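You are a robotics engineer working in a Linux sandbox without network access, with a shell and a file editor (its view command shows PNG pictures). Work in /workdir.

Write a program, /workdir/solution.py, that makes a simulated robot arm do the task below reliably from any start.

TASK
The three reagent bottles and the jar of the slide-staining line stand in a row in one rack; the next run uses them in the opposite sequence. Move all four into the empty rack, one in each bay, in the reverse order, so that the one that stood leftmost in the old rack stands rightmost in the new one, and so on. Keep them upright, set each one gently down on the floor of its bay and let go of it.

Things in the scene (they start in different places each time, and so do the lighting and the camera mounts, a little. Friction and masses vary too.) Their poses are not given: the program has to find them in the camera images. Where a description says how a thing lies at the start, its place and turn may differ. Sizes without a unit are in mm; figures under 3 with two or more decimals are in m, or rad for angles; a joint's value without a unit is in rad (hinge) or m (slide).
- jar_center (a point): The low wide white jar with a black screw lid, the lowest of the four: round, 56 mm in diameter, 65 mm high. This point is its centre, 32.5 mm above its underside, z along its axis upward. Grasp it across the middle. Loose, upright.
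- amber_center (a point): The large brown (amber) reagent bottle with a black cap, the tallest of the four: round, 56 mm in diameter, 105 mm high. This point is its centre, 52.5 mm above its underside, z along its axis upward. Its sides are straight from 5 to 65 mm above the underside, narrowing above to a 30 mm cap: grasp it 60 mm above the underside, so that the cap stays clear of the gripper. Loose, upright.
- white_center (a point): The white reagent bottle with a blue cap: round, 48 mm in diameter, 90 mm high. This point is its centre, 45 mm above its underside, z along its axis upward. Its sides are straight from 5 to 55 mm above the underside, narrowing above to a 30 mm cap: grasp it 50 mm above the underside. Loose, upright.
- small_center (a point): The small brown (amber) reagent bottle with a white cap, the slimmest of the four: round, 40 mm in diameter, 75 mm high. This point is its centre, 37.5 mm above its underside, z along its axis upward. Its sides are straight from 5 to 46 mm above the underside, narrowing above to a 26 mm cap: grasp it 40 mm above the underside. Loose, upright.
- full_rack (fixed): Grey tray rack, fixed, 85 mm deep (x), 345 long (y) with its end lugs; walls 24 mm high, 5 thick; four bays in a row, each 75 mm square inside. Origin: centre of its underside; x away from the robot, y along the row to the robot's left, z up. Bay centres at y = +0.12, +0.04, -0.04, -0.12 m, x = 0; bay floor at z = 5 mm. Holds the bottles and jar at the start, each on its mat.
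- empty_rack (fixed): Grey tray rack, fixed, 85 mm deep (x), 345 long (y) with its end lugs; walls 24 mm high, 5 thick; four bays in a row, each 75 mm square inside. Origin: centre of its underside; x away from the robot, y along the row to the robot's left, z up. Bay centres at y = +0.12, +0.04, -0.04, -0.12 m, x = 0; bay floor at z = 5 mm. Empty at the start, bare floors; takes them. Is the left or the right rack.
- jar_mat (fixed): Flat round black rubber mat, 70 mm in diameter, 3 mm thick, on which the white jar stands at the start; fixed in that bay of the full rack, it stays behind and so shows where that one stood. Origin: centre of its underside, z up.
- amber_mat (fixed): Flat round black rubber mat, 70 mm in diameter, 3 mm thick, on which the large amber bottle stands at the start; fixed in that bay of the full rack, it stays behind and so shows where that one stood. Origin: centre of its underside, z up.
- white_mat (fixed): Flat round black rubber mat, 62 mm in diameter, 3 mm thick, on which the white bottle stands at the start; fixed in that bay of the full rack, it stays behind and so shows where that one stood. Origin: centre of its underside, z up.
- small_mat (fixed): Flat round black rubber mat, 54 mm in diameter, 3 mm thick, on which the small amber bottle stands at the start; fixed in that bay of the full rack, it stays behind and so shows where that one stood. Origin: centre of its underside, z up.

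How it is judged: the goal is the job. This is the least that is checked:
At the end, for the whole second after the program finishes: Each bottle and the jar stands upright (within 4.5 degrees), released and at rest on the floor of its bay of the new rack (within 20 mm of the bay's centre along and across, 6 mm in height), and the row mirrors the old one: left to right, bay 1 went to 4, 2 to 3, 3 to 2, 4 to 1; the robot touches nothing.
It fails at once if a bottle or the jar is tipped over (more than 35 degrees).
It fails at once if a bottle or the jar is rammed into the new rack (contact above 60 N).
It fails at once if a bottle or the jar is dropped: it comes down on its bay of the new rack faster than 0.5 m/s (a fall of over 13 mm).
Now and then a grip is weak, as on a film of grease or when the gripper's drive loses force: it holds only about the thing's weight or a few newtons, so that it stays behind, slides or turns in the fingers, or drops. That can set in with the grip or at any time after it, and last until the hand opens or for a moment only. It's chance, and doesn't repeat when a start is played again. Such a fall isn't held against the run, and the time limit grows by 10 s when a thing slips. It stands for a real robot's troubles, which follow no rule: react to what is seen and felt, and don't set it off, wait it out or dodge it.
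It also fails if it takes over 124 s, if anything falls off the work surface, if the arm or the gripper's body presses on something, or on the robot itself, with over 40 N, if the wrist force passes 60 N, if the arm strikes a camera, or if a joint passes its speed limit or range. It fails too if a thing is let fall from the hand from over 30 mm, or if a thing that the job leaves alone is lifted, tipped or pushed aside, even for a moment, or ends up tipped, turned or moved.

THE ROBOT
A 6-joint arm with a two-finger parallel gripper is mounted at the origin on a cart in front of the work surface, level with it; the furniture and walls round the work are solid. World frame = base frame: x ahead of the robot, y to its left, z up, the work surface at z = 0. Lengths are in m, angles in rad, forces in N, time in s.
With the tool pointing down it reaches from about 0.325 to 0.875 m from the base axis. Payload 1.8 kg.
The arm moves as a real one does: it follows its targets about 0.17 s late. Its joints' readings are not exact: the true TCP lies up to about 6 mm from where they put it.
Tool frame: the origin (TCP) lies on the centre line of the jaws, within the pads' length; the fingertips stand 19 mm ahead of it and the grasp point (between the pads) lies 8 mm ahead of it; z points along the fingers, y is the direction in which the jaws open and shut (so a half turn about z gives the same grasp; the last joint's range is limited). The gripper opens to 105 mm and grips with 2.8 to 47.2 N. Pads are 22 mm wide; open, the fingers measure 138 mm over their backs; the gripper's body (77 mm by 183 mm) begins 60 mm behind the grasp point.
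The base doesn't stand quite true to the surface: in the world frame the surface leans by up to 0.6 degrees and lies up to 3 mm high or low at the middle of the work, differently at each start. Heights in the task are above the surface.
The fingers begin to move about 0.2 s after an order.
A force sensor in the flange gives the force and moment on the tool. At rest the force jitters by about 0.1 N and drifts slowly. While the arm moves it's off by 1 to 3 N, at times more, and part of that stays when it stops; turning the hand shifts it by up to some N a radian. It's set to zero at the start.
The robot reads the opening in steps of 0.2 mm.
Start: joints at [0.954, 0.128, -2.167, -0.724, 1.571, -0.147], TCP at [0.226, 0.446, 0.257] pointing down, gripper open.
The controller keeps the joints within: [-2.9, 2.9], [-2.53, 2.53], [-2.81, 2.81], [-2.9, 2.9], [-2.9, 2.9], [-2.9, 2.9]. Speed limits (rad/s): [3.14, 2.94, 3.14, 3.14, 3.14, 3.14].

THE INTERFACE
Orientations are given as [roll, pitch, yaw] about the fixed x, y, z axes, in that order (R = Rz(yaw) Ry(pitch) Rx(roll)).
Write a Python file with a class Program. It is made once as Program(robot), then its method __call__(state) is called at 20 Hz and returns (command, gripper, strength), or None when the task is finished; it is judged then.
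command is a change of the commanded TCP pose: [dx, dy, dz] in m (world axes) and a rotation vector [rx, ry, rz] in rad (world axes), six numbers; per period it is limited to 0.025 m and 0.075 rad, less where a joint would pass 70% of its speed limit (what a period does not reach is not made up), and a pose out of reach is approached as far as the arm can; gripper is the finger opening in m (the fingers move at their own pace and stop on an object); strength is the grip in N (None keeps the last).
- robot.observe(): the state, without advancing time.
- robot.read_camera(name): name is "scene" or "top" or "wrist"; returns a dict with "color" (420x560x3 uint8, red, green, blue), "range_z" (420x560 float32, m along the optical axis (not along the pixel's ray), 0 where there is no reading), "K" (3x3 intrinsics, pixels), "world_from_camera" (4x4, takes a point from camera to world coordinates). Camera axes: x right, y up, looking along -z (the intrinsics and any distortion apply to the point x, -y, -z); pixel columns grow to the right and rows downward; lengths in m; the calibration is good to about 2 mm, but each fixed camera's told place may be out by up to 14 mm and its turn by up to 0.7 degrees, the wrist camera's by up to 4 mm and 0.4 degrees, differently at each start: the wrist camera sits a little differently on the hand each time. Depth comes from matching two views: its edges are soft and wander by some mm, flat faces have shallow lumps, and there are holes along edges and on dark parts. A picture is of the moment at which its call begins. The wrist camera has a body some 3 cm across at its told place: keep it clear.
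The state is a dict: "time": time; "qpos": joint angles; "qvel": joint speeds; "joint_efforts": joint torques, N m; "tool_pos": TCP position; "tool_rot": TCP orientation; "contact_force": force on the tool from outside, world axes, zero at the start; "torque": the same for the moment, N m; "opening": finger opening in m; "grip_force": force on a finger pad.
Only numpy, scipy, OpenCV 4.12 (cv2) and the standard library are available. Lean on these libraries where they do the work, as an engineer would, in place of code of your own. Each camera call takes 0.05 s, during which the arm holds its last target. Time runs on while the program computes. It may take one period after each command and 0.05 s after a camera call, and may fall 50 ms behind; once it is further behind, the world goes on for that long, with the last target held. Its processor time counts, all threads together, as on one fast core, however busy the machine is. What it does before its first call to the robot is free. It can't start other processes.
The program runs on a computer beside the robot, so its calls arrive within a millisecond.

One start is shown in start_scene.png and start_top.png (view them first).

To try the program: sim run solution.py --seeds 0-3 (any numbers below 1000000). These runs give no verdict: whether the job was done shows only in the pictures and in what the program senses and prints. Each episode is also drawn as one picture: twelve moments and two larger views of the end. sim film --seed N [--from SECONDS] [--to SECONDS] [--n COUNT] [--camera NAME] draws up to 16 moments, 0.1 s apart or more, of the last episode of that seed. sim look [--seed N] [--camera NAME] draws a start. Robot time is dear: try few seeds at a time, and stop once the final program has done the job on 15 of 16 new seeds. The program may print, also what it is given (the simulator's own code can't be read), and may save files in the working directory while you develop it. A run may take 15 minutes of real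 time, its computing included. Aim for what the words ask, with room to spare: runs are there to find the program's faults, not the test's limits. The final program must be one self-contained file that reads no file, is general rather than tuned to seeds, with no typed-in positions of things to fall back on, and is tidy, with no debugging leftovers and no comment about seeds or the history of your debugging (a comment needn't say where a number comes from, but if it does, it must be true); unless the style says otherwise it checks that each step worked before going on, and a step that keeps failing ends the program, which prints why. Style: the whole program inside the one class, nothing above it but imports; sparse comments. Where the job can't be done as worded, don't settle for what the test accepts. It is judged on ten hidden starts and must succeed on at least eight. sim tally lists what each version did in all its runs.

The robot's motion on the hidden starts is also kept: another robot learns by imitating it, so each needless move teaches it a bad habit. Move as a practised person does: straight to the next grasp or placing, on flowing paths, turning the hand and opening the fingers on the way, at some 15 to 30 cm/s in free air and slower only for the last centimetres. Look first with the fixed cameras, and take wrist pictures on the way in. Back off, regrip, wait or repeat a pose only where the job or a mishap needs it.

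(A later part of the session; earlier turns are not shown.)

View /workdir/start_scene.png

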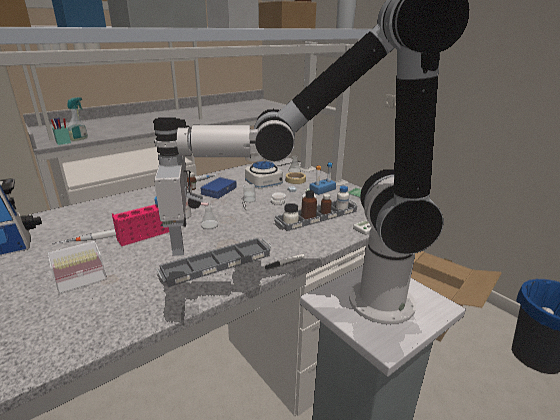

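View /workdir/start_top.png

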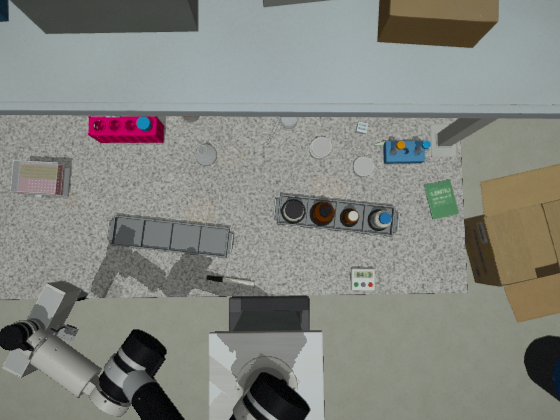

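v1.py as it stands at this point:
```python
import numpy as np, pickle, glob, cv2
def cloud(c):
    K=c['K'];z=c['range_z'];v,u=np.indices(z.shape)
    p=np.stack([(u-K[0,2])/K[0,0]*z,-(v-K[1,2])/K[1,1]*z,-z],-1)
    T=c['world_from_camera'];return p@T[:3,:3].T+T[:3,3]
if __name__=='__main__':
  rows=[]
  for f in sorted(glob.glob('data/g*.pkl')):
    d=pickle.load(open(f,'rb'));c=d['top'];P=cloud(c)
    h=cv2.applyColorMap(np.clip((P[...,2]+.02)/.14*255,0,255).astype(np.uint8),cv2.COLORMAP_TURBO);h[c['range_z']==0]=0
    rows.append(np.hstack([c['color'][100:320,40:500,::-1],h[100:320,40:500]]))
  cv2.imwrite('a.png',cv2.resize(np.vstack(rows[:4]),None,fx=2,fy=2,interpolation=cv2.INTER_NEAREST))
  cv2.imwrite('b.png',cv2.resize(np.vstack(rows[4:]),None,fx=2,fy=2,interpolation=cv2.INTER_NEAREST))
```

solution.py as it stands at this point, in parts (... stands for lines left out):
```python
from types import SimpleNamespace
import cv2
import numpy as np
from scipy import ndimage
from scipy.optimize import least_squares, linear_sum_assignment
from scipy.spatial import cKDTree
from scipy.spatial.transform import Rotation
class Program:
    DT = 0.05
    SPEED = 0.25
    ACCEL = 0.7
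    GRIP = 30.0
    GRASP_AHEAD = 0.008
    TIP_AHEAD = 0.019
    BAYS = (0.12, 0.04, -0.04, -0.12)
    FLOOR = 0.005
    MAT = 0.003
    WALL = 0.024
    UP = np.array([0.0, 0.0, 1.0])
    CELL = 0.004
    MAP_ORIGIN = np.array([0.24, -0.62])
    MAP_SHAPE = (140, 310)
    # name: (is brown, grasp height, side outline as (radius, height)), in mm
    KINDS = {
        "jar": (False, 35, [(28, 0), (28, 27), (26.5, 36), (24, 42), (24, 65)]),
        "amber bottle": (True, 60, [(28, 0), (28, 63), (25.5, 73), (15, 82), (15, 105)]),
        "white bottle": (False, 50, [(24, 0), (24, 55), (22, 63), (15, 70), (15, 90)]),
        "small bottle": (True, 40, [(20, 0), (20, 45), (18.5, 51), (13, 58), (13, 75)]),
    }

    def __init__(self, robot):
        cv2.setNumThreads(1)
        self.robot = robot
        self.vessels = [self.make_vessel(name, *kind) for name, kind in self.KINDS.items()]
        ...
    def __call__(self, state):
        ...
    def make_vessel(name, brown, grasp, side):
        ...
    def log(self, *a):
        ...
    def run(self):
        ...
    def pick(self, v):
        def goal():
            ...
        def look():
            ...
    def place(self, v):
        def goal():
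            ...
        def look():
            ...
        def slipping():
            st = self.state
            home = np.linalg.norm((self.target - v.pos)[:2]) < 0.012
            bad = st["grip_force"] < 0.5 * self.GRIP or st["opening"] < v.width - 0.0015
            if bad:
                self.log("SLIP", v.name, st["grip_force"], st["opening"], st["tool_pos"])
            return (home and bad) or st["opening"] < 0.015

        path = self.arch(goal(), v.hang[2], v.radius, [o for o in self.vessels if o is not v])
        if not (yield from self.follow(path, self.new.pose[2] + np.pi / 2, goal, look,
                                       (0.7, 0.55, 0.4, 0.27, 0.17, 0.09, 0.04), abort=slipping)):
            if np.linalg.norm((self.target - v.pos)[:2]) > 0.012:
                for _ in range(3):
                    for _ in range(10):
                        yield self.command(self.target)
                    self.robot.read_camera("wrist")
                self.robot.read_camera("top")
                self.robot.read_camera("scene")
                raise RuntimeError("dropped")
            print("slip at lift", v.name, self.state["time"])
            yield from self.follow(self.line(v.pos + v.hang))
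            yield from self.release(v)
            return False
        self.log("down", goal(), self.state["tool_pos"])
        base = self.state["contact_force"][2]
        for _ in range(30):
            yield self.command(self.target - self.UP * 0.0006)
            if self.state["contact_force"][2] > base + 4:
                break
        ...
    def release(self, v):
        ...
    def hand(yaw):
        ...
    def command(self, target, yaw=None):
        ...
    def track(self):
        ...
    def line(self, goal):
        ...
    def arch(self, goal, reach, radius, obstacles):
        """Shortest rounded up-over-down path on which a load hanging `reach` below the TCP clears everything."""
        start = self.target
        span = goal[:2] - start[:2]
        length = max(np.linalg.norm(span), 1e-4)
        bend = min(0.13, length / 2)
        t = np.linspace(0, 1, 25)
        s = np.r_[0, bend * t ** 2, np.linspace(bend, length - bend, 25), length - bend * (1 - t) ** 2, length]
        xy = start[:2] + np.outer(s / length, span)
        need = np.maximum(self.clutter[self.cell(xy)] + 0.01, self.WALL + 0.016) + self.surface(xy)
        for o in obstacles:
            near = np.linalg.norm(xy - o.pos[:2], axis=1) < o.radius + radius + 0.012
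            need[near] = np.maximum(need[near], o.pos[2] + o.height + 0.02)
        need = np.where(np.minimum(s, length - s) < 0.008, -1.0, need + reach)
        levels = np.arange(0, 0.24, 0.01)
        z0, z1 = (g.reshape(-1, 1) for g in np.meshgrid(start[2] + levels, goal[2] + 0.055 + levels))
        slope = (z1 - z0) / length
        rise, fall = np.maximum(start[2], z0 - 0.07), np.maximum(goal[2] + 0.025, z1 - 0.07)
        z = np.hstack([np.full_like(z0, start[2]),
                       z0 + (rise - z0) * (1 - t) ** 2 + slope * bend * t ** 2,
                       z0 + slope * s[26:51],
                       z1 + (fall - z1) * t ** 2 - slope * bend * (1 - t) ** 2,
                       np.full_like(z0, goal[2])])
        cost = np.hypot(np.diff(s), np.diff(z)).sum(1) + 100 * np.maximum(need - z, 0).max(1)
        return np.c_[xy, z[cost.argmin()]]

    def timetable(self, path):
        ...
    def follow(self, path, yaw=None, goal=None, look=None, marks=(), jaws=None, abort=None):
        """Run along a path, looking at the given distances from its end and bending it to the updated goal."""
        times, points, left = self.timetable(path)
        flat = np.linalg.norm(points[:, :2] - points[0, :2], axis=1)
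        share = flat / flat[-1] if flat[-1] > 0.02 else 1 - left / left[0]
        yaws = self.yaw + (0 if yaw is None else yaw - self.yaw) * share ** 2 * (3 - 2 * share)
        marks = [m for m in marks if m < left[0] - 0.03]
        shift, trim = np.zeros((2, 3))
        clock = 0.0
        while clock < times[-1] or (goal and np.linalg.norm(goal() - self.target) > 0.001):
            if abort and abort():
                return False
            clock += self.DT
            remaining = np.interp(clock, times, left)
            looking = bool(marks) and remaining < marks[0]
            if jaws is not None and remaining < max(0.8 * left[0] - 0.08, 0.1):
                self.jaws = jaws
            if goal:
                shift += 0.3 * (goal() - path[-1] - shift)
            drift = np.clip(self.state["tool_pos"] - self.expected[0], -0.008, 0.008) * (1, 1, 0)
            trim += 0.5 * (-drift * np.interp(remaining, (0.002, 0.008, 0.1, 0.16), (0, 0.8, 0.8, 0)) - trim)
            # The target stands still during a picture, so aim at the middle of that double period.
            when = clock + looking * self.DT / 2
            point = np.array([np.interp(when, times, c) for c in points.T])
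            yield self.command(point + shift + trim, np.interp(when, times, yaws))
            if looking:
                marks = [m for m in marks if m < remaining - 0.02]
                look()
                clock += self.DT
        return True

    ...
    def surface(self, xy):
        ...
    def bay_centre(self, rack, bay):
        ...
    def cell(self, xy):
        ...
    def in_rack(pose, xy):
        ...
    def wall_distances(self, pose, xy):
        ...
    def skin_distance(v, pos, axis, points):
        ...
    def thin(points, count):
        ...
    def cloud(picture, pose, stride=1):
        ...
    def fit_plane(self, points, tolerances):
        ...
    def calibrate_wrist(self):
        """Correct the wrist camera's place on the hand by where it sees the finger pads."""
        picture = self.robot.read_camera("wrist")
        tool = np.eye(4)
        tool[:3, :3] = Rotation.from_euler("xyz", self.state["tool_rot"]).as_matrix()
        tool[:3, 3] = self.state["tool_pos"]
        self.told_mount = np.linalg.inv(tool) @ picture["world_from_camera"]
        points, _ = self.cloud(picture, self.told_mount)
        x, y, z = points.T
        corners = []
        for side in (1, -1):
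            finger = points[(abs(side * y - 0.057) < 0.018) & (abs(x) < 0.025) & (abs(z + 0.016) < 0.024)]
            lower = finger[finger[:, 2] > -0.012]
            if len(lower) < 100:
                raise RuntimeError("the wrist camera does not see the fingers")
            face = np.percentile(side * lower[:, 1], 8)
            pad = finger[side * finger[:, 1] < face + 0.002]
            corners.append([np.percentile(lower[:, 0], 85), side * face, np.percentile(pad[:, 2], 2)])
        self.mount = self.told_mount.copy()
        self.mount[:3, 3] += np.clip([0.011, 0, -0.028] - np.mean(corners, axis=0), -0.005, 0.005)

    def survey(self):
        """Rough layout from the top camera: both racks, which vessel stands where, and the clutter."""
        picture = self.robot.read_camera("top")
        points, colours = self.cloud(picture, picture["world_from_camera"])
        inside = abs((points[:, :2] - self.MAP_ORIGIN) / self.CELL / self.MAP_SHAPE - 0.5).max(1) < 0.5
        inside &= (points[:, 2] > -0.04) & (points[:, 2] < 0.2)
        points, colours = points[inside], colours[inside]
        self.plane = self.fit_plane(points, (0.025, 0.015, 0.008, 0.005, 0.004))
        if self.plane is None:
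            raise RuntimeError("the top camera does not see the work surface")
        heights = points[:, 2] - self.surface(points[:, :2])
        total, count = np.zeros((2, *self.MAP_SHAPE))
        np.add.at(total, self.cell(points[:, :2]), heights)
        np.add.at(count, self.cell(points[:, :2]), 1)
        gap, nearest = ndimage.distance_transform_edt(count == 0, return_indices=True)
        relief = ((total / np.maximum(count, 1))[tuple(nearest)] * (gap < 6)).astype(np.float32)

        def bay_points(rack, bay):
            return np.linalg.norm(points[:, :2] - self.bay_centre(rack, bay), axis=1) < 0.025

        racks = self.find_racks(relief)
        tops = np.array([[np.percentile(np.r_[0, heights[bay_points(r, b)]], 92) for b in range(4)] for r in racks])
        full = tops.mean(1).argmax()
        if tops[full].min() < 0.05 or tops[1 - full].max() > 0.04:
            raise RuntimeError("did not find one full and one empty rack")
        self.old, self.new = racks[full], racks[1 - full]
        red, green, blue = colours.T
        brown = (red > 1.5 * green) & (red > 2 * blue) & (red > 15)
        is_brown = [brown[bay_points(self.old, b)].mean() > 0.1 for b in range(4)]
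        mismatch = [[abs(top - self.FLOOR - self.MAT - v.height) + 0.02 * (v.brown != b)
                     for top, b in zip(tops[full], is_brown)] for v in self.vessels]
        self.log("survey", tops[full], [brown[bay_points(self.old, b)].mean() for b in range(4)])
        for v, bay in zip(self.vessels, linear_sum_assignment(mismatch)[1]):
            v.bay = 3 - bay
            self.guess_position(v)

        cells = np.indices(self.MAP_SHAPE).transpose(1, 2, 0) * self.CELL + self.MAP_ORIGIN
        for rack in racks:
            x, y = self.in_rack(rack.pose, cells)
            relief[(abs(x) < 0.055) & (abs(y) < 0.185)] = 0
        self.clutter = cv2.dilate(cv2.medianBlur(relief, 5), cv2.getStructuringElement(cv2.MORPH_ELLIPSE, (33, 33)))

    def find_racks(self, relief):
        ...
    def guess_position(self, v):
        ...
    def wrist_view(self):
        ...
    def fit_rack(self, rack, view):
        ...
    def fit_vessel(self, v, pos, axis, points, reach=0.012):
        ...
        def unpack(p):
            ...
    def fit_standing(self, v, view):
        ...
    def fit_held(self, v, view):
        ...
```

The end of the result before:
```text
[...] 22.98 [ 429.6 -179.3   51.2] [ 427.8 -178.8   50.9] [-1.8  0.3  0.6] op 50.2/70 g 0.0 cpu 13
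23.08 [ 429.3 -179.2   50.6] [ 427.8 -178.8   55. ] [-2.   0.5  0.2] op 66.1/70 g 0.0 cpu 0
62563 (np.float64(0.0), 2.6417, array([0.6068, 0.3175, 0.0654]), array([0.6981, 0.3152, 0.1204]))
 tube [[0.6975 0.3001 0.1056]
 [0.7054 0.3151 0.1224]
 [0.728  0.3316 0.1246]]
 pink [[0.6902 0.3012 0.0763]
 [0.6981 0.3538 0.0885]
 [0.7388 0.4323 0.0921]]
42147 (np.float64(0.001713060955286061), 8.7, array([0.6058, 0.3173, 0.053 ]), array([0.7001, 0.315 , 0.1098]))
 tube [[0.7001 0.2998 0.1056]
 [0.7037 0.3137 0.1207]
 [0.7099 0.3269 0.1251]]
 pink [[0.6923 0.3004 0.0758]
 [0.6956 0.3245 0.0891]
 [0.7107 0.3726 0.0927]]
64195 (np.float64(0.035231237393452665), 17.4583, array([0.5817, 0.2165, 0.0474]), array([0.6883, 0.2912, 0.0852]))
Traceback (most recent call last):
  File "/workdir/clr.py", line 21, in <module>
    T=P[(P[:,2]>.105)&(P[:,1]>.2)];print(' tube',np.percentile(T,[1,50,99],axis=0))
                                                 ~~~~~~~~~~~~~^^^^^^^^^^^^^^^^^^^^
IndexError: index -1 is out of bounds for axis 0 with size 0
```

```bash
cd /workdir; cat > v9.py <<'E'
from v1 import *
import dev
ims=[]
for f in sorted(glob.glob('data/g*.pkl')):
    d=pickle.load(open(f,'rb'));c=d['top'];z=c['range_z']
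    zm=cv2.medianBlur(z,3);c=dict(c,range_z=zm)
    P=cloud(c)[zm>0];P=P[(P[:,0]>.55)&(P[:,0]<.8)&(P[:,1]>-.5)&(P[:,1]<.5)&(P[:,2]>.04)&(P[:,2]<.25)]
    im=np.zeros((250,1000,3),np.uint8);col=cv2.applyColorMap(np.clip((P[:,2]-.04)/.14*255,0,255).astype(np.uint8)[:,None],cv2.COLORMAP_TURBO)[:,0]
    for p,k in sorted(zip(P.tolist(),col.tolist()),key=lambda a:a[0][2]): cv2.circle(im,(int(500-p[1]*1e3),int(800-p[0]*1e3)),1,k,-1)
    cv2.line(im,(0,100),(1000,100),(90,90,90));ims.append(im)
cv2.imwrite('a.png',np.hstack([np.vstack(ims[:4]),np.vstack(ims[4:])]))
E
python3 v9.py
```

View /workdir/a.png

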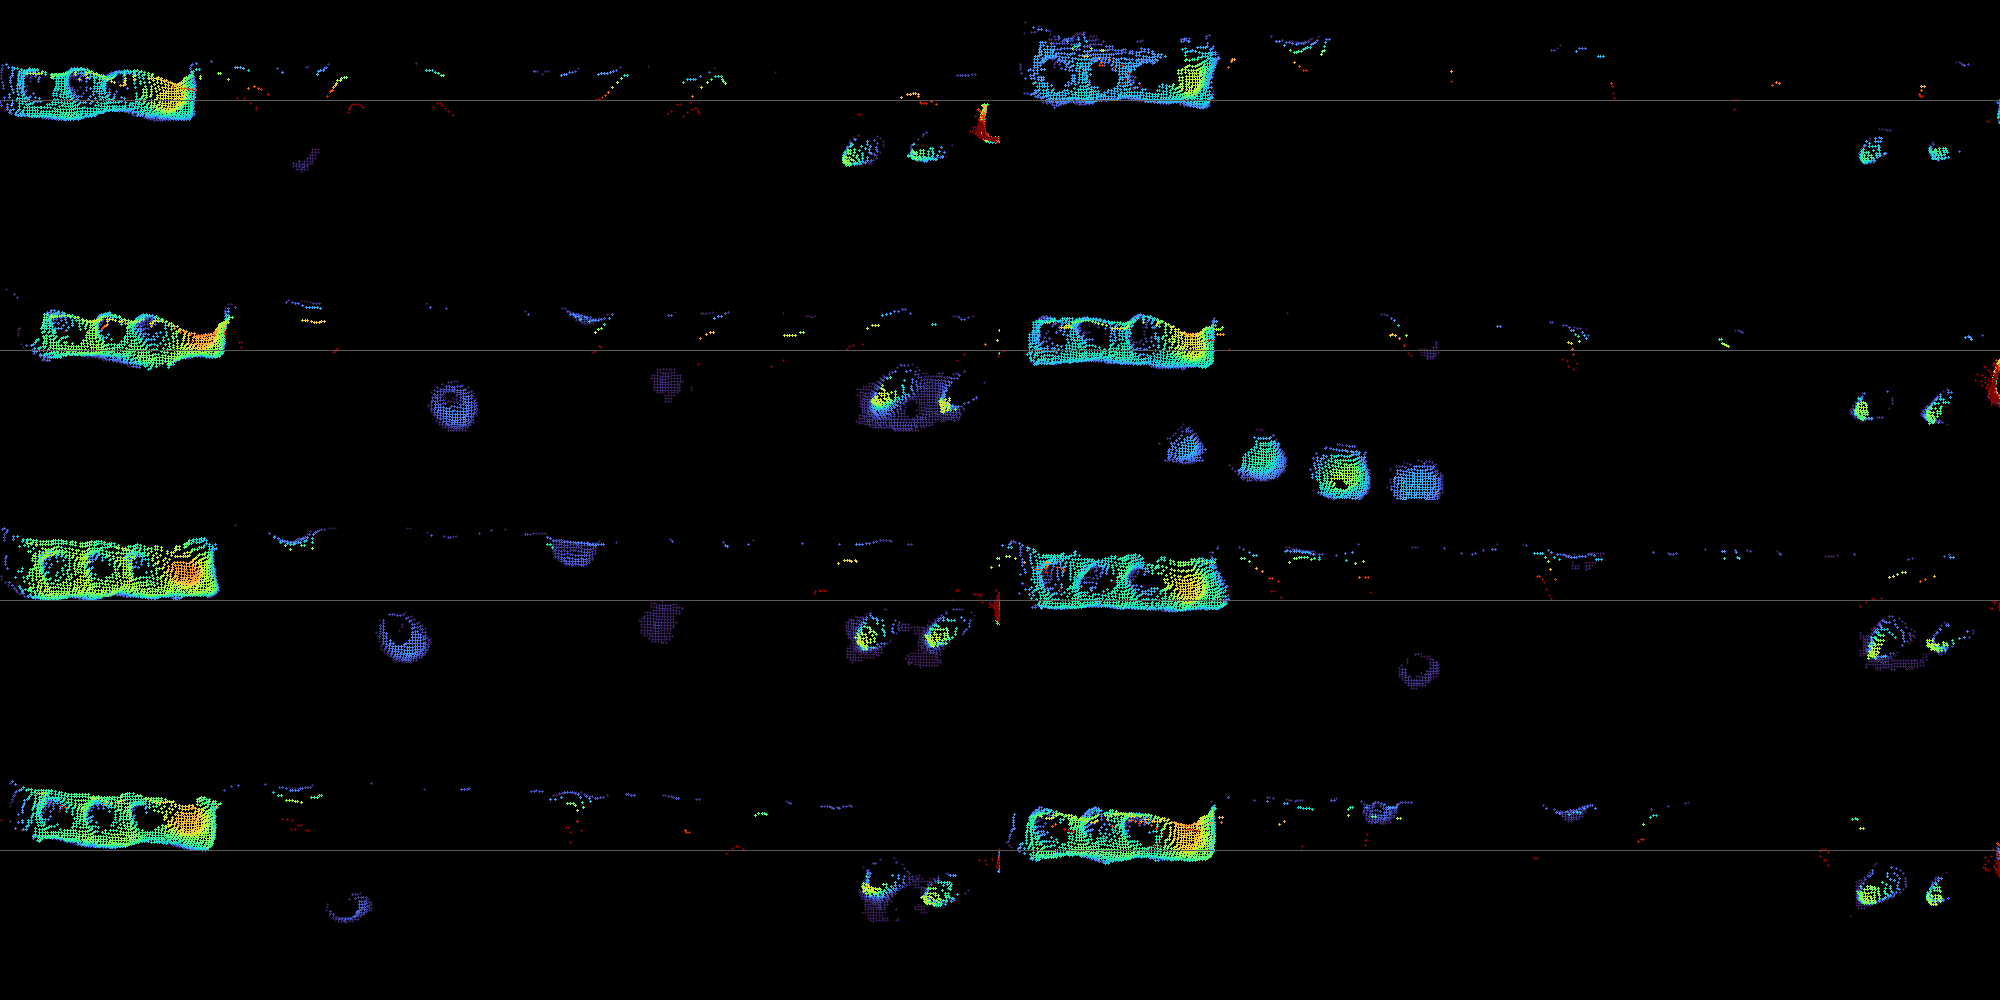

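```bash
cd /workdir; cat > solution.py <<'E'
from types import SimpleNamespace

import cv2
import numpy as np
from scipy import ndimage
from scipy.optimize import least_squares
from scipy.spatial import cKDTree
from scipy.spatial.transform import Rotation


class Program:
    """Moves the four vessels into the empty rack in mirrored order.

    A hand pose is [x, y, z, yaw, pitch], pitch being about the jaw axis; a rack pose is [x, y, yaw].
    A vessel's pos is the centre of its underside; hang is that point in the tool frame while it is held.
    """

    DT = 0.05
    SPEED = 0.25
    ACCEL = 0.7
    GRIP = 30.0
    FULL_GRIP = 47.0
    TRIES = 6
    GRASP_AHEAD = 0.008
    TIP_AHEAD = 0.019
    BODY_BEHIND = 0.052
    BAYS = (0.12, 0.04, -0.04, -0.12)
    FLOOR = 0.005
    MAT = 0.003
    WALL = 0.024
    UP = np.array([0.0, 0.0, 1.0])
    RISE = np.array([0.0, 0.0, 1.0, 0.0, 0.0])
    CELL = 0.004
    MAP_ORIGIN = np.array([0.24, -0.62])
    MAP_SHAPE = (140, 310)
    # name: (grasp height, side outline as (radius, height)) in mm; white ones first, the lower first
    KINDS = {
        "jar": (35, [(28, 0), (28, 27), (26.5, 36), (24, 42), (24, 65)]),
        "white bottle": (49, [(24, 0), (24, 55), (22, 63), (15, 70), (15, 90)]),
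        "small bottle": (39, [(20, 0), (20, 45), (18.5, 51), (13, 58), (13, 75)]),
        "amber bottle": (58, [(28, 0), (28, 63), (25.5, 73), (15, 82), (15, 105)]),
    }

    def __init__(self, robot):
        cv2.setNumThreads(1)
        self.robot = robot
        self.vessels = [self.make_vessel(name, *kind) for name, kind in self.KINDS.items()]
        self.grip = self.GRIP
        self.target = None
        self.script = self.run()

    def __call__(self, state):
        self.state = state
        if self.target is not None:
            self.track()
        try:
            return next(self.script, None)
        except RuntimeError as reason:
            print("Stopped:", reason)
            return None

    def make_vessel(self, name, grasp, side):
        outline = np.array([(0, 0), *side, (0, side[-1][1])], np.float32)
        field = [[-cv2.pointPolygonTest(np.vstack([outline, outline[::-1] * np.float32((-1, 1))])[1:], (r, z), True)
                  for z in range(-60, 160)] for r in range(80)]
        rings = [(r * np.cos(a), r * np.sin(a), z) for r, z in side for a in np.radians(range(0, 360, 15))]
        return SimpleNamespace(name=name, grasp=grasp * 1e-3, radius=side[0][0] * 1e-3, height=side[-1][1] * 1e-3,
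                               field=np.array(field) * 1e-3, rings=np.array(rings) * 1e-3,
                               pos=None, axis=self.UP, bay=None, measured=False, seen=False, tries=0)

    def log(self, *a):
        pass

    # ---- the job

    def run(self):
        self.target = np.r_[self.state["tool_pos"], self.state["tool_rot"][2], 0.0]
        self.expected = [self.target] * 3
        self.clock = self.state["time"]
        self.jaws = self.state["opening"]
        self.calibrate_wrist()
        self.survey()
        outermost_first = sorted(self.vessels, key=lambda v: -abs(v.pos[1] - self.new.pose[1]))
        while waiting := [v for v in outermost_first if not self.in_place(v)]:
            v = next((v for v in waiting if self.bay_is_free(v)), None)
            if v is None:
                raise RuntimeError("the remaining vessels block each other's bays")
            v.tries += 1
            if v.tries > self.TRIES:
                raise RuntimeError(f"the {v.name} is not in its bay after {self.TRIES} tries")
            if (yield from self.approach(v)) and (yield from self.grasp(v)):
                yield from self.carry(v)
        yield from self.rise_to(v.pos[2] + v.height + self.TIP_AHEAD + 0.015)
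        print("All four stand in the new rack, in reverse order.")

    def in_place(self, v):
        xy = self.bay_centre(self.new, v.bay)
        return (v.seen and np.linalg.norm(v.pos[:2] - xy) < 0.016 and v.axis[2] > np.cos(0.1)
                and abs(v.pos[2] - self.surface(xy) - self.FLOOR) < 0.005)

    def bay_is_free(self, v):
        xy = self.bay_centre(self.new, v.bay)
        return all(np.linalg.norm(o.pos[:2] - xy) > o.radius + v.radius for o in self.others(v))

    def others(self, v):
        return [o for o in self.vessels if o is not v]

    def approach(self, v):
        angles = self.hand_angles(v, v.pos, v.axis)
        ahead = self.hand(angles)[:, 2] * self.GRASP_AHEAD

        def goal():
            return np.r_[v.pos + v.axis * v.grasp - ahead, angles]

        def look():
            view = self.wrist_view()
            self.fit_rack(self.old, view)
            self.fit_rack(self.new, view)
            self.fit_standing(v, view)

        def give_up(remaining):
            return self.in_place(v) or (remaining < 0.05 and not v.seen) or self.push() > 20

        self.log("pick", v.name, goal())
        width = 2 * v.radius + 0.03
        if np.linalg.norm((goal() - self.target)[:2]) < 0.01:
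            yield from self.open_to(width, width - 0.012)
            path, marks = self.line(goal()), (0.07,)
        else:
            v.seen = False
            path, marks = self.arch(goal(), self.TIP_AHEAD, 0.04, self.vessels), (0.45, 0.3, 0.19, 0.13, 0.08)
        if (yield from self.follow(path, goal, look, marks, give_up, width)):
            return True
        if not self.in_place(v):
            yield from self.search(v)
        return False

    def grasp(self, v):
        self.jaws, self.grip = 0.0, self.GRIP
        start = self.state["opening"]
        for _ in range(25):
            before = self.state["opening"]
            yield self.command(self.target)
            stalled = before < start - 0.004 and before - self.state["opening"] < 0.0005
            if stalled or self.state["grip_force"] > 0.8 * self.GRIP:
                break
        v.width = self.state["opening"]
        self.log("closed", v.name, v.width, self.target, self.state["tool_pos"])
        if abs(v.width - 2 * v.radius) > 0.007 or self.state["grip_force"] < 0.7 * self.GRIP:
            print(f"Poor grip on the {v.name}; taking it anew.")
            yield from self.release(v)
            return False
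        hand = self.hand(self.target[3:])
        v.hang = (v.pos - self.state["tool_pos"]) @ hand * (1, 0, 1)
        v.lean = 0.0
        v.first_hang, v.slipping = v.hang, False
        return True

    def carry(self, v):
        origin = self.target.copy()

        def spot():
            xy = self.bay_centre(self.new, v.bay)
            return np.r_[xy, self.surface(xy) + self.FLOOR]

        yaw = self.hand_angles(v, spot(), self.UP)[0]

        def goal():
            angles = (yaw, v.lean if abs(v.lean) > 0.06 else 0.0)
            return np.r_[spot() - self.hand(angles) @ v.hang + self.UP * 0.008 * v.slipping, angles]

        def look():
            view = self.wrist_view()
            self.fit_rack(self.new, view)
            self.fit_held(v, view)

        def over_origin():
            return np.linalg.norm((self.target - origin)[:2]) < 0.015

        def trouble(remaining):
            self.feel(v)
            return self.empty_handed() or self.push() > 12 or (v.slipping and over_origin() and remaining > 0.05)

        path = self.arch(goal(), v.hang[2], v.radius, self.others(v))
        marks = (0.7, 0.55, 0.4, 0.27, 0.17, 0.1, 0.05)
        arrived = yield from self.follow(path, goal, look, marks, trouble, wary=lambda: v.slipping)
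        if not arrived:
            self.log("abort", v.name, self.target, self.state["tool_pos"], self.state["contact_force"])
            yield from self.halt()
            look()
        at_bay = np.linalg.norm((self.target - goal())[:2]) < 0.015
        if not self.empty_handed() and (at_bay or over_origin()):
            if not (yield from self.set_down(v, spot()[2] if at_bay else v.pos[2])):
                raise RuntimeError(f"the {v.name} cannot be set down")
        elif not self.empty_handed():
            raise RuntimeError(f"the {v.name} struck something on the way")
        if self.empty_handed():
            print(f"Lost the {v.name}; looking for it.")
            yield from self.search(v)
        else:
            v.pos, v.axis = self.held_underside(v), self.UP if at_bay else v.axis
            yield from self.release(v)
            self.log("released", v.name, v.pos - spot(), v.axis, self.in_place(v))

    def feel(self, v):
        weak = self.state["grip_force"] < 0.7 * self.GRIP or self.state["opening"] < v.width - 0.003
        if not v.slipping and (weak or v.hang[2] > v.first_hang[2] + 0.005):
            print(f"The {v.name} slips at {self.state['time']:.1f} s.")
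            v.slipping, self.grip = True, self.FULL_GRIP

    def empty_handed(self):
        return self.state["opening"] < 0.018

    def push(self):
        return self.state["contact_force"][2]

    def held_underside(self, v):
        hand = Rotation.from_euler("xyz", self.state["tool_rot"]).as_matrix()
        return self.state["tool_pos"] + hand @ v.hang

    def set_down(self, v, floor):
        """Lower the held vessel until it is felt or seen to stand; False if something else stops it."""
        for _ in range(40):
            gap = self.held_underside(v)[2] - floor
            self.log("set_down", gap, self.push(), self.state["opening"])
            if self.empty_handed() or gap < 0.002:
                return True
            if self.push() > 10:
                return gap < 0.007
            # A grip that has slid onto the shoulder does not yield, so it must meet the floor slowly.
            step = 0.003 if gap > 0.018 and self.state["opening"] > v.width - 0.003 else 0.001
            bottom = max(self.state["tool_pos"][2] - gap - 0.005, self.target[2] - 4 * step)
            free = min(self.push(), 1.0)
            for _ in range(4 if v.slipping else 8):
                yield self.command(self.target - self.RISE * np.clip(self.target[2] - bottom, 0, step))
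                if self.push() > free + 3.5 and self.held_underside(v)[2] - floor < 0.005:
                    yield self.command(self.target + self.RISE * 0.002)
                    return True
            self.fit_held(v, self.wrist_view())
        return False

    def open_to(self, width, enough):
        self.jaws = width
        for _ in range(40):
            if self.state["opening"] > enough:
                return
            yield self.command(self.target)
        raise RuntimeError("the fingers do not open")

    def release(self, v):
        yield from self.open_to(2 * v.radius + 0.03, 2 * v.radius + 0.008)
        for _ in range(4):
            v.seen = False
            self.fit_standing(v, self.wrist_view())
            if v.seen and v.axis[2] > np.cos(0.1):
                return
            yield from self.hold(3)
        if not v.seen:
            yield from self.search(v)

    def search(self, v):
        """Find a vessel that is not where it should be, and check the ones near it."""
        yield from self.halt()
        yield from self.open_to(2 * v.radius + 0.03, 2 * v.radius)
        last = None
        for height in (0.0, 0.0, 0.0, 0.17, 0.17, 0.17, 0.27, 0.27, 0.27):
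            yield from self.rise_to(height)
            yield from self.hold(3)
            view = self.wrist_view()
            for o in self.others(v):
                if np.linalg.norm(o.pos[:2] - self.target[:2]) < 0.13:
                    o.seen = False
                    self.fit_standing(o, view)
            found = self.find_vessel(v, view)
            self.log("search", found)
            if found and last and np.linalg.norm(found[0] - last[0]) < 0.003:
                self.note_pose(v, *found)
                return
            last = found
        raise RuntimeError(f"the {v.name} has tipped over or is out of sight")

    # ---- motion

    @staticmethod
    def hand(angles):
        return Rotation.from_euler("xyz", [np.pi, angles[1], angles[0]]).as_matrix()

    def hand_angles(self, v, pos, axis):
        """Yaw and pitch for holding a vessel at a place: jaws across the row unless something is in the way."""
        rack = min((self.old, self.new), key=lambda r: np.linalg.norm(r.pose[:2] - pos[:2]))
        xy = np.vstack([self.clutter[:, :2] + rack.pose[:2] - rack.rough, self.rim(self.old), self.rim(self.new)])
        heights = np.r_[self.clutter[:, 2], np.full(len(xy) - len(self.clutter), self.WALL - 0.003)]
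        points = np.vstack([np.c_[xy, heights + self.surface(xy)]] + [o.pos + o.rings for o in self.others(v)])
        points = points - pos - axis * v.grasp
        points = points[np.linalg.norm(points[:, :2], axis=1) < 0.17]
        across = rack.pose[2] + np.pi / 2
        options = []
        for turn in np.radians(range(-90, 91, 5)):
            yaw = across + turn
            if abs(yaw - np.arctan2(pos[1], pos[0])) > 2.62:
                continue
            along, sideways = self.in_rack((0, 0, yaw), axis)
            angles = (yaw, np.arctan2(along, axis[2]))
            x, y, z = (points @ self.hand(angles)).T
            x, y, z = abs(x), abs(y), z + self.GRASP_AHEAD
            body = np.hypot(np.maximum(x - 0.039, 0), np.maximum(y - 0.092, 0))[z < 0.012 - self.BODY_BEHIND]
            finger = np.hypot(np.maximum(x - 0.011, 0), np.maximum(y - v.radius - 0.032, 0))[z < self.TIP_AHEAD + 0.003]
            room = np.r_[body, finger, 0.018].min()
            options.append((-200 * room + abs(turn) + 8 * abs(sideways), angles))
        self.log("angles", v.name, min(options), across)
        return min(options)[1]

    def command(self, target):
        step = target - self.target
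        step[:3] *= min(1.0, 0.024 / max(np.linalg.norm(step[:3]), 1e-9))
        step[3:] *= min(1.0, 0.072 / max(np.linalg.norm(step[3:]), 1e-9))
        before, self.target = self.target, self.target + step
        turn = Rotation.from_matrix(self.hand(self.target[3:]) @ self.hand(before[3:]).T).as_rotvec()
        return np.r_[step[:3], turn], self.jaws, self.grip

    def track(self):
        """Advance a model of the arm's lag, so that its sideways drift can be told from mere lateness."""
        periods = round((self.state["time"] - self.clock) / self.DT)
        self.clock = self.state["time"]
        for _ in range(periods):
            self.expected = self.expected[1:] + [self.expected[-1] + 0.37 * (self.target - self.expected[-1])]

    def hold(self, periods):
        for _ in range(periods):
            yield self.command(self.target)

    def halt(self):
        if self.push() > 10:
            yield self.command(np.r_[self.state["tool_pos"], self.target[3:]])
        yield from self.hold(4)

    def rise_to(self, height):
        if height > self.target[2] + 0.003:
            yield from self.follow(self.line(self.target + self.RISE * (height - self.target[2])))

    def line(self, goal):
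        return np.linspace(self.target, goal, 20)

    def arch(self, goal, reach, radius, obstacles):
        """Shortest rounded up-over-down path on which a load hanging `reach` below the TCP clears everything."""
        start = self.target
        length = max(np.linalg.norm((goal - start)[:2]), 1e-4)
        bend = min(0.13, length / 2)
        t = np.linspace(0, 1, 25)
        s = np.r_[0, bend * t ** 2, np.linspace(bend, length - bend, 25), length - bend * (1 - t) ** 2, length]
        share = s[:, None] / length
        path = start + (goal - start) * np.where(np.arange(5) < 3, share, share ** 2 * (3 - 2 * share))
        xy = path[:, :2]
        inner = np.minimum(s, length - s)
        need = np.maximum(self.near_top[self.cell(xy)] * (inner > 0.025) + 0.012, self.WALL + 0.018) + reach
        need = np.maximum(need, self.wide_top[self.cell(xy)] * (inner > 0.025) + 0.015 - self.BODY_BEHIND)
        need += self.surface(xy)
        for o in obstacles:
            near = np.linalg.norm(xy - o.pos[:2] - o.axis[:2] * o.height / 2, axis=1) < o.radius + radius + 0.012
            need[near] = np.maximum(need[near], o.pos[2] + o.height + 0.02 + reach)
        need[inner < 0.008] = -1
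        levels = np.arange(0, 0.24, 0.01)
        z0, z1 = (g.reshape(-1, 1) for g in np.meshgrid(start[2] + levels, goal[2] + 0.055 + levels))
        slope = (z1 - z0) / length
        rise, fall = np.maximum(start[2], z0 - 0.07), np.maximum(goal[2] + 0.025, z1 - 0.07)
        z = np.hstack([np.full_like(z0, start[2]),
                       z0 + (rise - z0) * (1 - t) ** 2 + slope * bend * t ** 2,
                       z0 + slope * s[26:51],
                       z1 + (fall - z1) * t ** 2 - slope * bend * (1 - t) ** 2,
                       np.full_like(z0, goal[2])])
        cost = np.hypot(np.diff(s), np.diff(z)).sum(1) + 100 * np.maximum(need - z, 0).max(1)
        path[:, 2] = z[cost.argmin()]
        return path

    def timetable(self, path):
        steps = np.diff(path, axis=0)
        along = np.r_[0, np.cumsum(np.linalg.norm(steps * (1, 1, 1, 0.05, 0.05), axis=1) + 1e-6)]
        s, ds = np.linspace(0, along[-1], 300, retstep=True)
        poses = np.column_stack([np.interp(s, along, c) for c in path.T])
        left = s[-1] - s
        turning = np.linalg.norm(np.gradient(poses[:, 3:], ds, axis=0), axis=1)
        speed = np.minimum.reduce([0.9 / np.maximum(turning, 0.9 / self.SPEED), 0.025 + 5 * s, 0.025 + 3.5 * left])
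        for order in (range(1, len(s)), range(len(s) - 2, -1, -1)):
            for i in order:
                speed[i] = min(speed[i], np.sqrt(speed[i - order.step] ** 2 + 2 * self.ACCEL * ds))
        return np.r_[0, np.cumsum(2 * ds / (speed[1:] + speed[:-1]))], poses, left

    def follow(self, path, goal=None, look=None, marks=(), abort=None, jaws=None, wary=None):
        """Run along a path, looking at the given distances from its end and bending it to the updated goal."""
        times, poses, left = self.timetable(path)
        marks = [m for m in marks if m < left[0] - 0.03]
        shift, trim = np.zeros((2, 5))
        clock = last_look = 0.0
        while clock < times[-1] or (goal and np.linalg.norm((goal() - self.target)[:3]) > 0.0015):
            clock += self.DT
            remaining = np.interp(clock, times, left)
            looking = bool(marks) and remaining < marks[0]
            if not looking and abort and abort(remaining):
                return False
            looking |= bool(wary and wary()) and clock > last_look + 0.22
            if jaws is not None and remaining < max(0.8 * left[0] - 0.08, 0.13):
                self.jaws = jaws
            if goal:
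                shift += 0.3 * (goal() - path[-1] - shift)
            drift = np.clip((self.state["tool_pos"] - self.expected[0][:3])[:2], -0.008, 0.008)
            trim[:2] -= 0.5 * (drift * np.interp(remaining, (0.002, 0.008, 0.1, 0.16), (0, 0.8, 0.8, 0)) + trim[:2])
            # The target stands still during a picture, so aim at the middle of that double period.
            when = clock + looking * self.DT / 2
            yield self.command(np.array([np.interp(when, times, c) for c in poses.T]) + shift + trim)
            if looking:
                marks = [m for m in marks if m < remaining - 0.02]
                look()
                last_look = clock = clock + self.DT
        return True

    # ---- geometry

    def surface(self, xy):
        return xy @ self.plane[:2] + self.plane[2]

    def bay_centre(self, rack, bay):
        x, y, yaw = rack.pose
        return np.array([x, y]) + self.BAYS[bay] * np.array([-np.sin(yaw), np.cos(yaw)])

    def rim(self, rack):
        outline = np.mgrid[-0.04:0.041:0.02, -0.17:0.171:0.01].reshape(2, -1).T
        return np.column_stack(self.in_rack((0, 0, -rack.pose[2]), outline)) + rack.pose[:2]

    def cell(self, xy):
        index = np.round((xy - self.MAP_ORIGIN) / self.CELL).astype(int)
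        return tuple(np.clip(index, 0, np.array(self.MAP_SHAPE) - 1).T)

    @staticmethod
    def in_rack(pose, xy):
        x, y = xy[..., 0] - pose[0], xy[..., 1] - pose[1]
        c, s = np.cos(pose[2]), np.sin(pose[2])
        return x * c + y * s, y * c - x * s

    def wall_distances(self, pose, xy):
        x, y = self.in_rack(pose, xy)
        side = np.hypot(abs(x) - 0.04, np.maximum(abs(y) - 0.16, 0))
        cross = np.hypot(y - np.clip(np.round(y / 0.08), -2, 2) * 0.08, np.maximum(abs(x) - 0.04, 0))
        return side, cross

    @staticmethod
    def skin_distance(v, pos, axis, points):
        offset = points - pos
        z = (offset * axis).sum(-1)
        r = np.sqrt(np.maximum((offset ** 2).sum(-1) - z ** 2, 0))
        return ndimage.map_coordinates(v.field, [r * 1e3, z * 1e3 + 60], order=1, mode="nearest")

    @staticmethod
    def thin(points, count):
        return points[::len(points) // count + 1]

    # ---- perception

    @staticmethod
    def cloud(picture, pose, stride=1):
        depth = picture["range_z"][::stride, ::stride]
        rows, cols = np.nonzero(depth)
        z, K = depth[rows, cols], picture["K"]
        local = np.c_[(cols * stride - K[0, 2]) / K[0, 0] * z, (K[1, 2] - rows * stride) / K[1, 1] * z, -z]
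        return local @ pose[:3, :3].T + pose[:3, 3], picture["color"][rows * stride, cols * stride]

    def fit_plane(self, points, tolerances):
        points = self.thin(points[abs(points[:, 2]) < 0.04], 4000)
        if len(points) < 300:
            return None
        rows = np.c_[points[:, :2], np.ones(len(points))]
        plane = np.array([0, 0, np.percentile(points[:, 2], 35)])
        for tolerance in tolerances:
            keep = abs(rows @ plane - points[:, 2]) < tolerance
            plane = np.linalg.lstsq(rows[keep], points[keep, 2], rcond=None)[0]
        return plane

    def calibrate_wrist(self):
        """Correct the wrist camera's place on the hand by where it sees the finger pads."""
        picture = self.robot.read_camera("wrist")
        tool = np.eye(4)
        tool[:3, :3] = Rotation.from_euler("xyz", self.state["tool_rot"]).as_matrix()
        tool[:3, 3] = self.state["tool_pos"]
        self.told_mount = np.linalg.inv(tool) @ picture["world_from_camera"]
        points, _ = self.cloud(picture, self.told_mount)
        x, y, z = points.T
        corners = []
        for side in (1, -1):
            finger = points[(abs(side * y - 0.057) < 0.018) & (abs(x) < 0.025) & (abs(z + 0.016) < 0.024)]
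            lower = finger[finger[:, 2] > -0.012]
            if len(lower) < 100:
                raise RuntimeError("the wrist camera does not see the fingers")
            face = np.percentile(side * lower[:, 1], 8)
            pad = finger[side * finger[:, 1] < face + 0.002]
            corners.append([np.percentile(lower[:, 0], 85), side * face, np.percentile(pad[:, 2], 2)])
        self.mount = self.told_mount.copy()
        self.mount[:3, 3] += np.clip([0.011, 0, -0.028] - np.mean(corners, axis=0), -0.005, 0.005)

    def survey(self):
        """Rough layout from the top camera: both racks, which vessel stands where, and the clutter."""
        picture = self.robot.read_camera("top")
        points, colours = self.cloud(picture, picture["world_from_camera"])
        inside = abs((points[:, :2] - self.MAP_ORIGIN) / self.CELL / self.MAP_SHAPE - 0.5).max(1) < 0.5
        inside &= (points[:, 2] > -0.04) & (points[:, 2] < 0.2)
        points, colours = points[inside], colours[inside].astype(float)
        self.plane = self.fit_plane(points, (0.025, 0.015, 0.008, 0.005, 0.004))
        if self.plane is None:
            raise RuntimeError("the top camera does not see the work surface")
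        points[:, 2] -= self.surface(points[:, :2])
        racks = self.find_racks(points)
        bays = [[np.linalg.norm(points[:, :2] - self.bay_centre(r, b), axis=1) < 0.028 for b in range(4)]
                for r in racks]
        tops = np.array([[np.percentile(np.r_[0, points[bay, 2]], 92) for bay in rack] for rack in bays])
        full = tops.mean(1).argmax()
        if tops[full].min() < 0.05 or tops[1 - full].max() > 0.04:
            raise RuntimeError("did not find one full and one empty rack")
        self.old, self.new = racks[full], racks[1 - full]
        red, green, _ = colours.T
        redness = [np.percentile(((red - green) / (red + green + 20))[bay], 85) for bay in bays[full]]
        by_colour = np.argsort(redness).reshape(2, 2)
        self.log("survey", tops[full], np.array(redness))
        for v, bay in zip(self.vessels, [b for pair in by_colour for b in sorted(pair, key=tops[full].item)]):
            v.bay = 3 - bay
            self.guess_position(v)
        self.map_clutter(points)

    def find_racks(self, points):
        total, count = np.zeros((2, *self.MAP_SHAPE))
        np.add.at(total, self.cell(points[:, :2]), points[:, 2])
        np.add.at(count, self.cell(points[:, :2]), 1)
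        gap, nearest = ndimage.distance_transform_edt(count == 0, return_indices=True)
        relief = np.clip((total / np.maximum(count, 1))[tuple(nearest)] * (gap < 6), -0.004, 0.013).astype(np.float32)
        patch = np.mgrid[-30:31, -54:55].transpose(1, 2, 0) * self.CELL
        yaws = np.radians(np.arange(-26, 27, 2))
        scores = []
        for yaw in yaws:
            x, y = self.in_rack((0, 0, yaw), patch)
            edge = np.maximum(abs(x) - 0.04, abs(y) - 0.163)
            rim, around = np.exp(-(edge / 0.005) ** 2), np.exp(-((edge - 0.018) / 0.006) ** 2)
            kernel = rim / rim.sum() - around / around.sum()
            scores.append(cv2.filter2D(relief, -1, kernel, borderType=cv2.BORDER_CONSTANT))
        scores = np.array(scores)
        racks = []
        for _ in range(2):
            k, i, j = np.unravel_index(scores.argmax(), scores.shape)
            scores[:, max(i - 20, 0):i + 21, max(j - 70, 0):j + 71] = -1
            xy = self.MAP_ORIGIN + self.CELL * np.array([i, j])
            racks.append(SimpleNamespace(pose=np.r_[xy, yaws[k]], rough=xy, seen=False))
        return racks

    def map_clutter(self, points):
        """Keep what stands outside the racks, and its height within reach of the fingers and of the hand's body."""
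        points = points[points[:, 2] > 0.015]
        for rack in (self.old, self.new):
            x, y = self.in_rack(rack.pose, points)
            points = points[(abs(x) > 0.058) | (abs(y) > 0.19)]
        self.clutter = points[cKDTree(points).query(points, 10)[0][:, -1] < 0.01]
        top = np.zeros(self.MAP_SHAPE, np.float32)
        np.maximum.at(top, self.cell(self.clutter[:, :2]), self.clutter[:, 2])
        self.near_top, self.wide_top = (cv2.dilate(top, cv2.getStructuringElement(cv2.MORPH_ELLIPSE, (n, n)))
                                        for n in (41, 63))

    def guess_position(self, v):
        xy = self.bay_centre(self.old, 3 - v.bay)
        v.pos = np.r_[xy, self.surface(xy) + self.FLOOR + self.MAT]

    def wrist_view(self):
        picture = self.robot.read_camera("wrist")
        tool = picture["world_from_camera"] @ np.linalg.inv(self.told_mount)
        local, _ = self.cloud(picture, self.mount, 2)
        x, y, z = local.T
        fingers = (abs(x) < 0.015) & (abs(y) > self.state["opening"] / 2 - 0.003) & (abs(y) < 0.075) & (z < 0.024)
        local = local[~fingers & (z > -0.047)]
        points = local @ tool[:3, :3].T + tool[:3, 3]
        plane = self.fit_plane(points, (0.01, 0.005, 0.003, 0.002, 0.0015))
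        if plane is not None and abs(plane[:2]).max() < 0.035:
            self.plane = plane
        return SimpleNamespace(points=points, local=local, heights=points[:, 2] - self.surface(points[:, :2]))

    def fit_rack(self, rack, view):
        xy = view.points[abs(view.heights - self.WALL) < 0.004, :2]
        xy = self.thin(xy[np.minimum(*self.wall_distances(rack.pose, xy)) < (0.012 if rack.seen else 0.045)], 400)
        if len(xy) < 150:
            return
        pose = rack.pose.copy()
        if not rack.seen:
            shifts = np.mgrid[-9:10, -9:10].reshape(2, -1).T * 0.004
            misses = np.minimum(*self.wall_distances(pose, xy - shifts[:, None]))
            pose[:2] += shifts[np.minimum(misses, 0.008).mean(1).argmin()]
        pose = least_squares(lambda p: np.minimum(*self.wall_distances(p, xy)), pose, loss="cauchy",
                             f_scale=0.003, x_scale=(1, 1, 10), max_nfev=12).x
        side, cross = self.wall_distances(pose, xy)
        x, y = self.in_rack(pose, xy)
        on_side, on_cross = (side < 0.004) & (cross > 0.008), (cross < 0.004) & (side > 0.008)
        self.log("rack", rack is self.old, pose, (on_side & (x > 0)).sum(), (on_side & (x < 0)).sum(), on_cross.sum(), len(xy))
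        if min((on_side & (x > 0)).sum(), (on_side & (x < 0)).sum(), on_cross.sum()) < 15:
            return
        if np.ptp(y[on_side]) < 0.11 or (np.minimum(side, cross) < 0.004).mean() < 0.55:
            return
        other = self.new if rack is self.old else self.old
        if not other.seen:
            other.pose[:2] += pose[:2] - rack.pose[:2]
        rack.pose, rack.seen = pose, True
        for v in self.vessels:
            if not v.measured:
                self.guess_position(v)

    def fit_vessel(self, v, positions, axes, points):
        """Refine the best of some guessed poses on the depth points; None if the points do not bear it out."""
        misses = self.skin_distance(v, positions[:, None], axes[:, None], self.thin(points, 500))
        best = np.minimum(abs(misses), 0.005).sum(1).argmin()
        pos, axis = positions[best], axes[best]
        points = self.thin(points[abs(self.skin_distance(v, pos, axis, points)) < 0.012], 400)
        if len(points) < 100:
            return None
        across = np.linalg.svd(axis[None])[2][1:]

        def unpack(p):
            tilted = axis + p[3:] @ across / v.height
            tilted /= np.linalg.norm(tilted)
            return pos + p[:3] + (axis - tilted) * v.height / 2, tilted

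        fit = least_squares(lambda p: np.r_[self.skin_distance(v, *unpack(p * 1e-3), points) * 1e3, 0.1 * p],
                            np.zeros(5), loss="cauchy", max_nfev=15, ftol=1e-3)
        self.log("fit", v.name, len(points), (abs(fit.fun) < 2).mean(), fit.nfev, *unpack(fit.x * 1e-3))
        return unpack(fit.x * 1e-3) if (abs(fit.fun) < 2).mean() > 0.78 else None

    def note_pose(self, v, pos, axis):
        if axis[2] > np.cos(0.1):
            pos, axis = pos + (axis - self.UP) * v.grasp, self.UP
        v.pos, v.axis, v.seen, v.measured = pos, axis, True, True

    def fit_standing(self, v, view):
        near = np.linalg.norm(view.points[:, :2] - (v.pos + v.axis * v.height / 2)[:2], axis=1) < 0.05
        points = view.points[near & (view.heights > self.WALL + 0.006)]
        shifts = np.mgrid[-2:3, -2:3, 0:1].reshape(3, -1).T * 0.006
        fit = self.fit_vessel(v, v.pos + shifts, np.tile(v.axis, (len(shifts), 1)), points)
        if fit and abs(fit[0][2] - v.pos[2]) < 0.009:
            self.note_pose(v, *fit)

    def fit_held(self, v, view):
        points = view.local[(np.linalg.norm(view.local[:, :2], axis=1) < 0.05) & (view.heights > self.WALL + 0.006)]
        slides, leans = np.mgrid[-0.008:0.06:0.004, -0.45:0.46:0.15].reshape(2, -1)
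        axes = np.c_[-np.sin(leans), 0 * leans, -np.cos(leans)]
        fit = self.fit_vessel(v, self.UP * self.GRASP_AHEAD - axes * (v.grasp + slides[:, None]), axes, points)
        if fit:
            v.hang, v.lean = fit[0], np.arctan2(-fit[1][0], -fit[1][2])

    def find_vessel(self, v, view):
        """Pose of a vessel that stands or leans somewhere in the view, or None."""
        points = view.points[view.heights > self.WALL + 0.006]
        points = points[np.linalg.norm(points[:, :2] - self.target[:2], axis=1) < 0.2]
        for o in self.others(v):
            points = points[self.skin_distance(o, o.pos, o.axis, points) > 0.006]
        caps = self.thin(points[abs(points[:, 2] - self.surface(points[:, :2]) - v.height - 0.008) < 0.018], 60)
        if len(caps) < 10:
            return None
        tilts = [(0, 0)] + [(0.35 * np.cos(a), 0.35 * np.sin(a)) for a in np.radians(range(0, 360, 45))]
        axes = np.tile([(x, y, np.sqrt(1 - x * x - y * y)) for x, y in tilts], (len(caps), 1))
        fit = self.fit_vessel(v, np.repeat(caps, len(tilts), axis=0) - axes * v.height, axes, points)
        if fit and fit[1][2] > np.cos(0.65) and -0.005 < fit[0][2] - self.surface(fit[0][:2]) < self.WALL + 0.006:
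            return fit
        return None
E
python3 - <<'E'
import solution,time,numpy as np
t=time.time();p=solution.Program(None);print(time.time()-t)
v=p.vessels[3];print((v.field[[0,10,28,35]][:,[50,60,70,110,160,165,170]]*1e3).round(1))
E
```

```text
0.25129055976867676
[[ 10.    0.  -10.  -28.   -5.    0.    5. ]
 [ 10.    0.  -10.  -18.   -5.    0.    5. ]
 [ 10.    0.    0.    0.   13.   13.   13.9]
 [ 12.2   7.    7.    7.   20.   20.   20.6]]
```

```bash
cd /workdir; python3 - <<'E'
s=open('solution.py').read()
a=s.index("        path = self.arch(goal(), v.hang[2]");b=s.index("        if self.empty_handed():\n            print(f\"Lost")
s=s[:a]+'''        for _ in range(3):
            path = self.arch(goal(), v.hang[2], v.radius, self.others(v))
            marks = (0.7, 0.55, 0.4, 0.27, 0.17, 0.1, 0.05)
            if not (yield from self.follow(path, goal, look, marks, trouble, wary=lambda: v.slipping)):
                self.log("abort", v.name, self.target, self.state["tool_pos"], self.state["contact_force"])
                yield from self.halt()
                look()
            at_bay = np.linalg.norm((self.target - goal())[:2]) < 0.015
            if self.empty_handed():
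                break
            if (at_bay or over_origin()) and (yield from self.set_down(v, spot()[2] if at_bay else v.pos[2])):
                break
            yield from self.rise_to(self.target[2] + 0.03)
            look()
        else:
            raise RuntimeError(f"something keeps the {v.name} from its bay")
'''+s[b:]
open('solution.py','w').write(s)
E
./mk.sh; sim run dev.py --seeds 4,5,8,9,10,11 2>&1 | grep -v drawn
```

```text
seed 4: ran (31.56 s, 0.11 s of it while the program computed)
  peaks (forces smoothed over 0.04 s; joint_speed as a share of its limit): {'wrist_N': 18.0, 'joint_speed': 0.3}
  printed:
    tag 62563
    All four stand in the new rack, in reverse order.
seed 5: ran (32.31 s, 0.11 s of it while the program computed)
  peaks (forces smoothed over 0.04 s; joint_speed as a share of its limit): {'wrist_N': 13.79, 'joint_speed': 0.38}
  printed:
    tag 42147
    All four stand in the new rack, in reverse order.
seed 8: ran (32.9 s, 0.1 s of it while the program computed)
  peaks (forces smoothed over 0.04 s; joint_speed as a share of its limit): {'wrist_N': 32.68, 'joint_speed': 0.39}
  printed:
    tag 12291
    The jar slips at 3.0 s.
    The small bottle slips at 26.6 s.
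    All four stand in the new rack, in reverse order.
seed 9: ran (30.86 s, 0.11 s of it while the program computed)
  peaks (forces smoothed over 0.04 s; joint_speed as a share of its limit): {'wrist_N': 6.94, 'joint_speed': 0.3}
  printed:
    tag 33891
    All four stand in the new rack, in reverse order.
seed 10: ran (37.9 s, 0.1 s of it while the program computed)
  peaks (forces smoothed over 0.04 s; joint_speed as a share of its limit): {'wrist_N': 43.63, 'joint_speed': 0.29}
  printed:
    tag 79491
    The white bottle slips at 29.3 s.
    All four stand in the new rack, in reverse order.
seed 11: ran (34.15 s, 0.1 s of it while the program computed)
  peaks (forces smoothed over 0.04 s; joint_speed as a share of its limit): {'wrist_N': 22.62, 'joint_speed': 0.31}
  printed:
    tag 36515
    The small bottle slips at 3.5 s.
    The amber bottle slips at 28.0 s.
    All four stand in the new rack, in reverse order.
6 run
```

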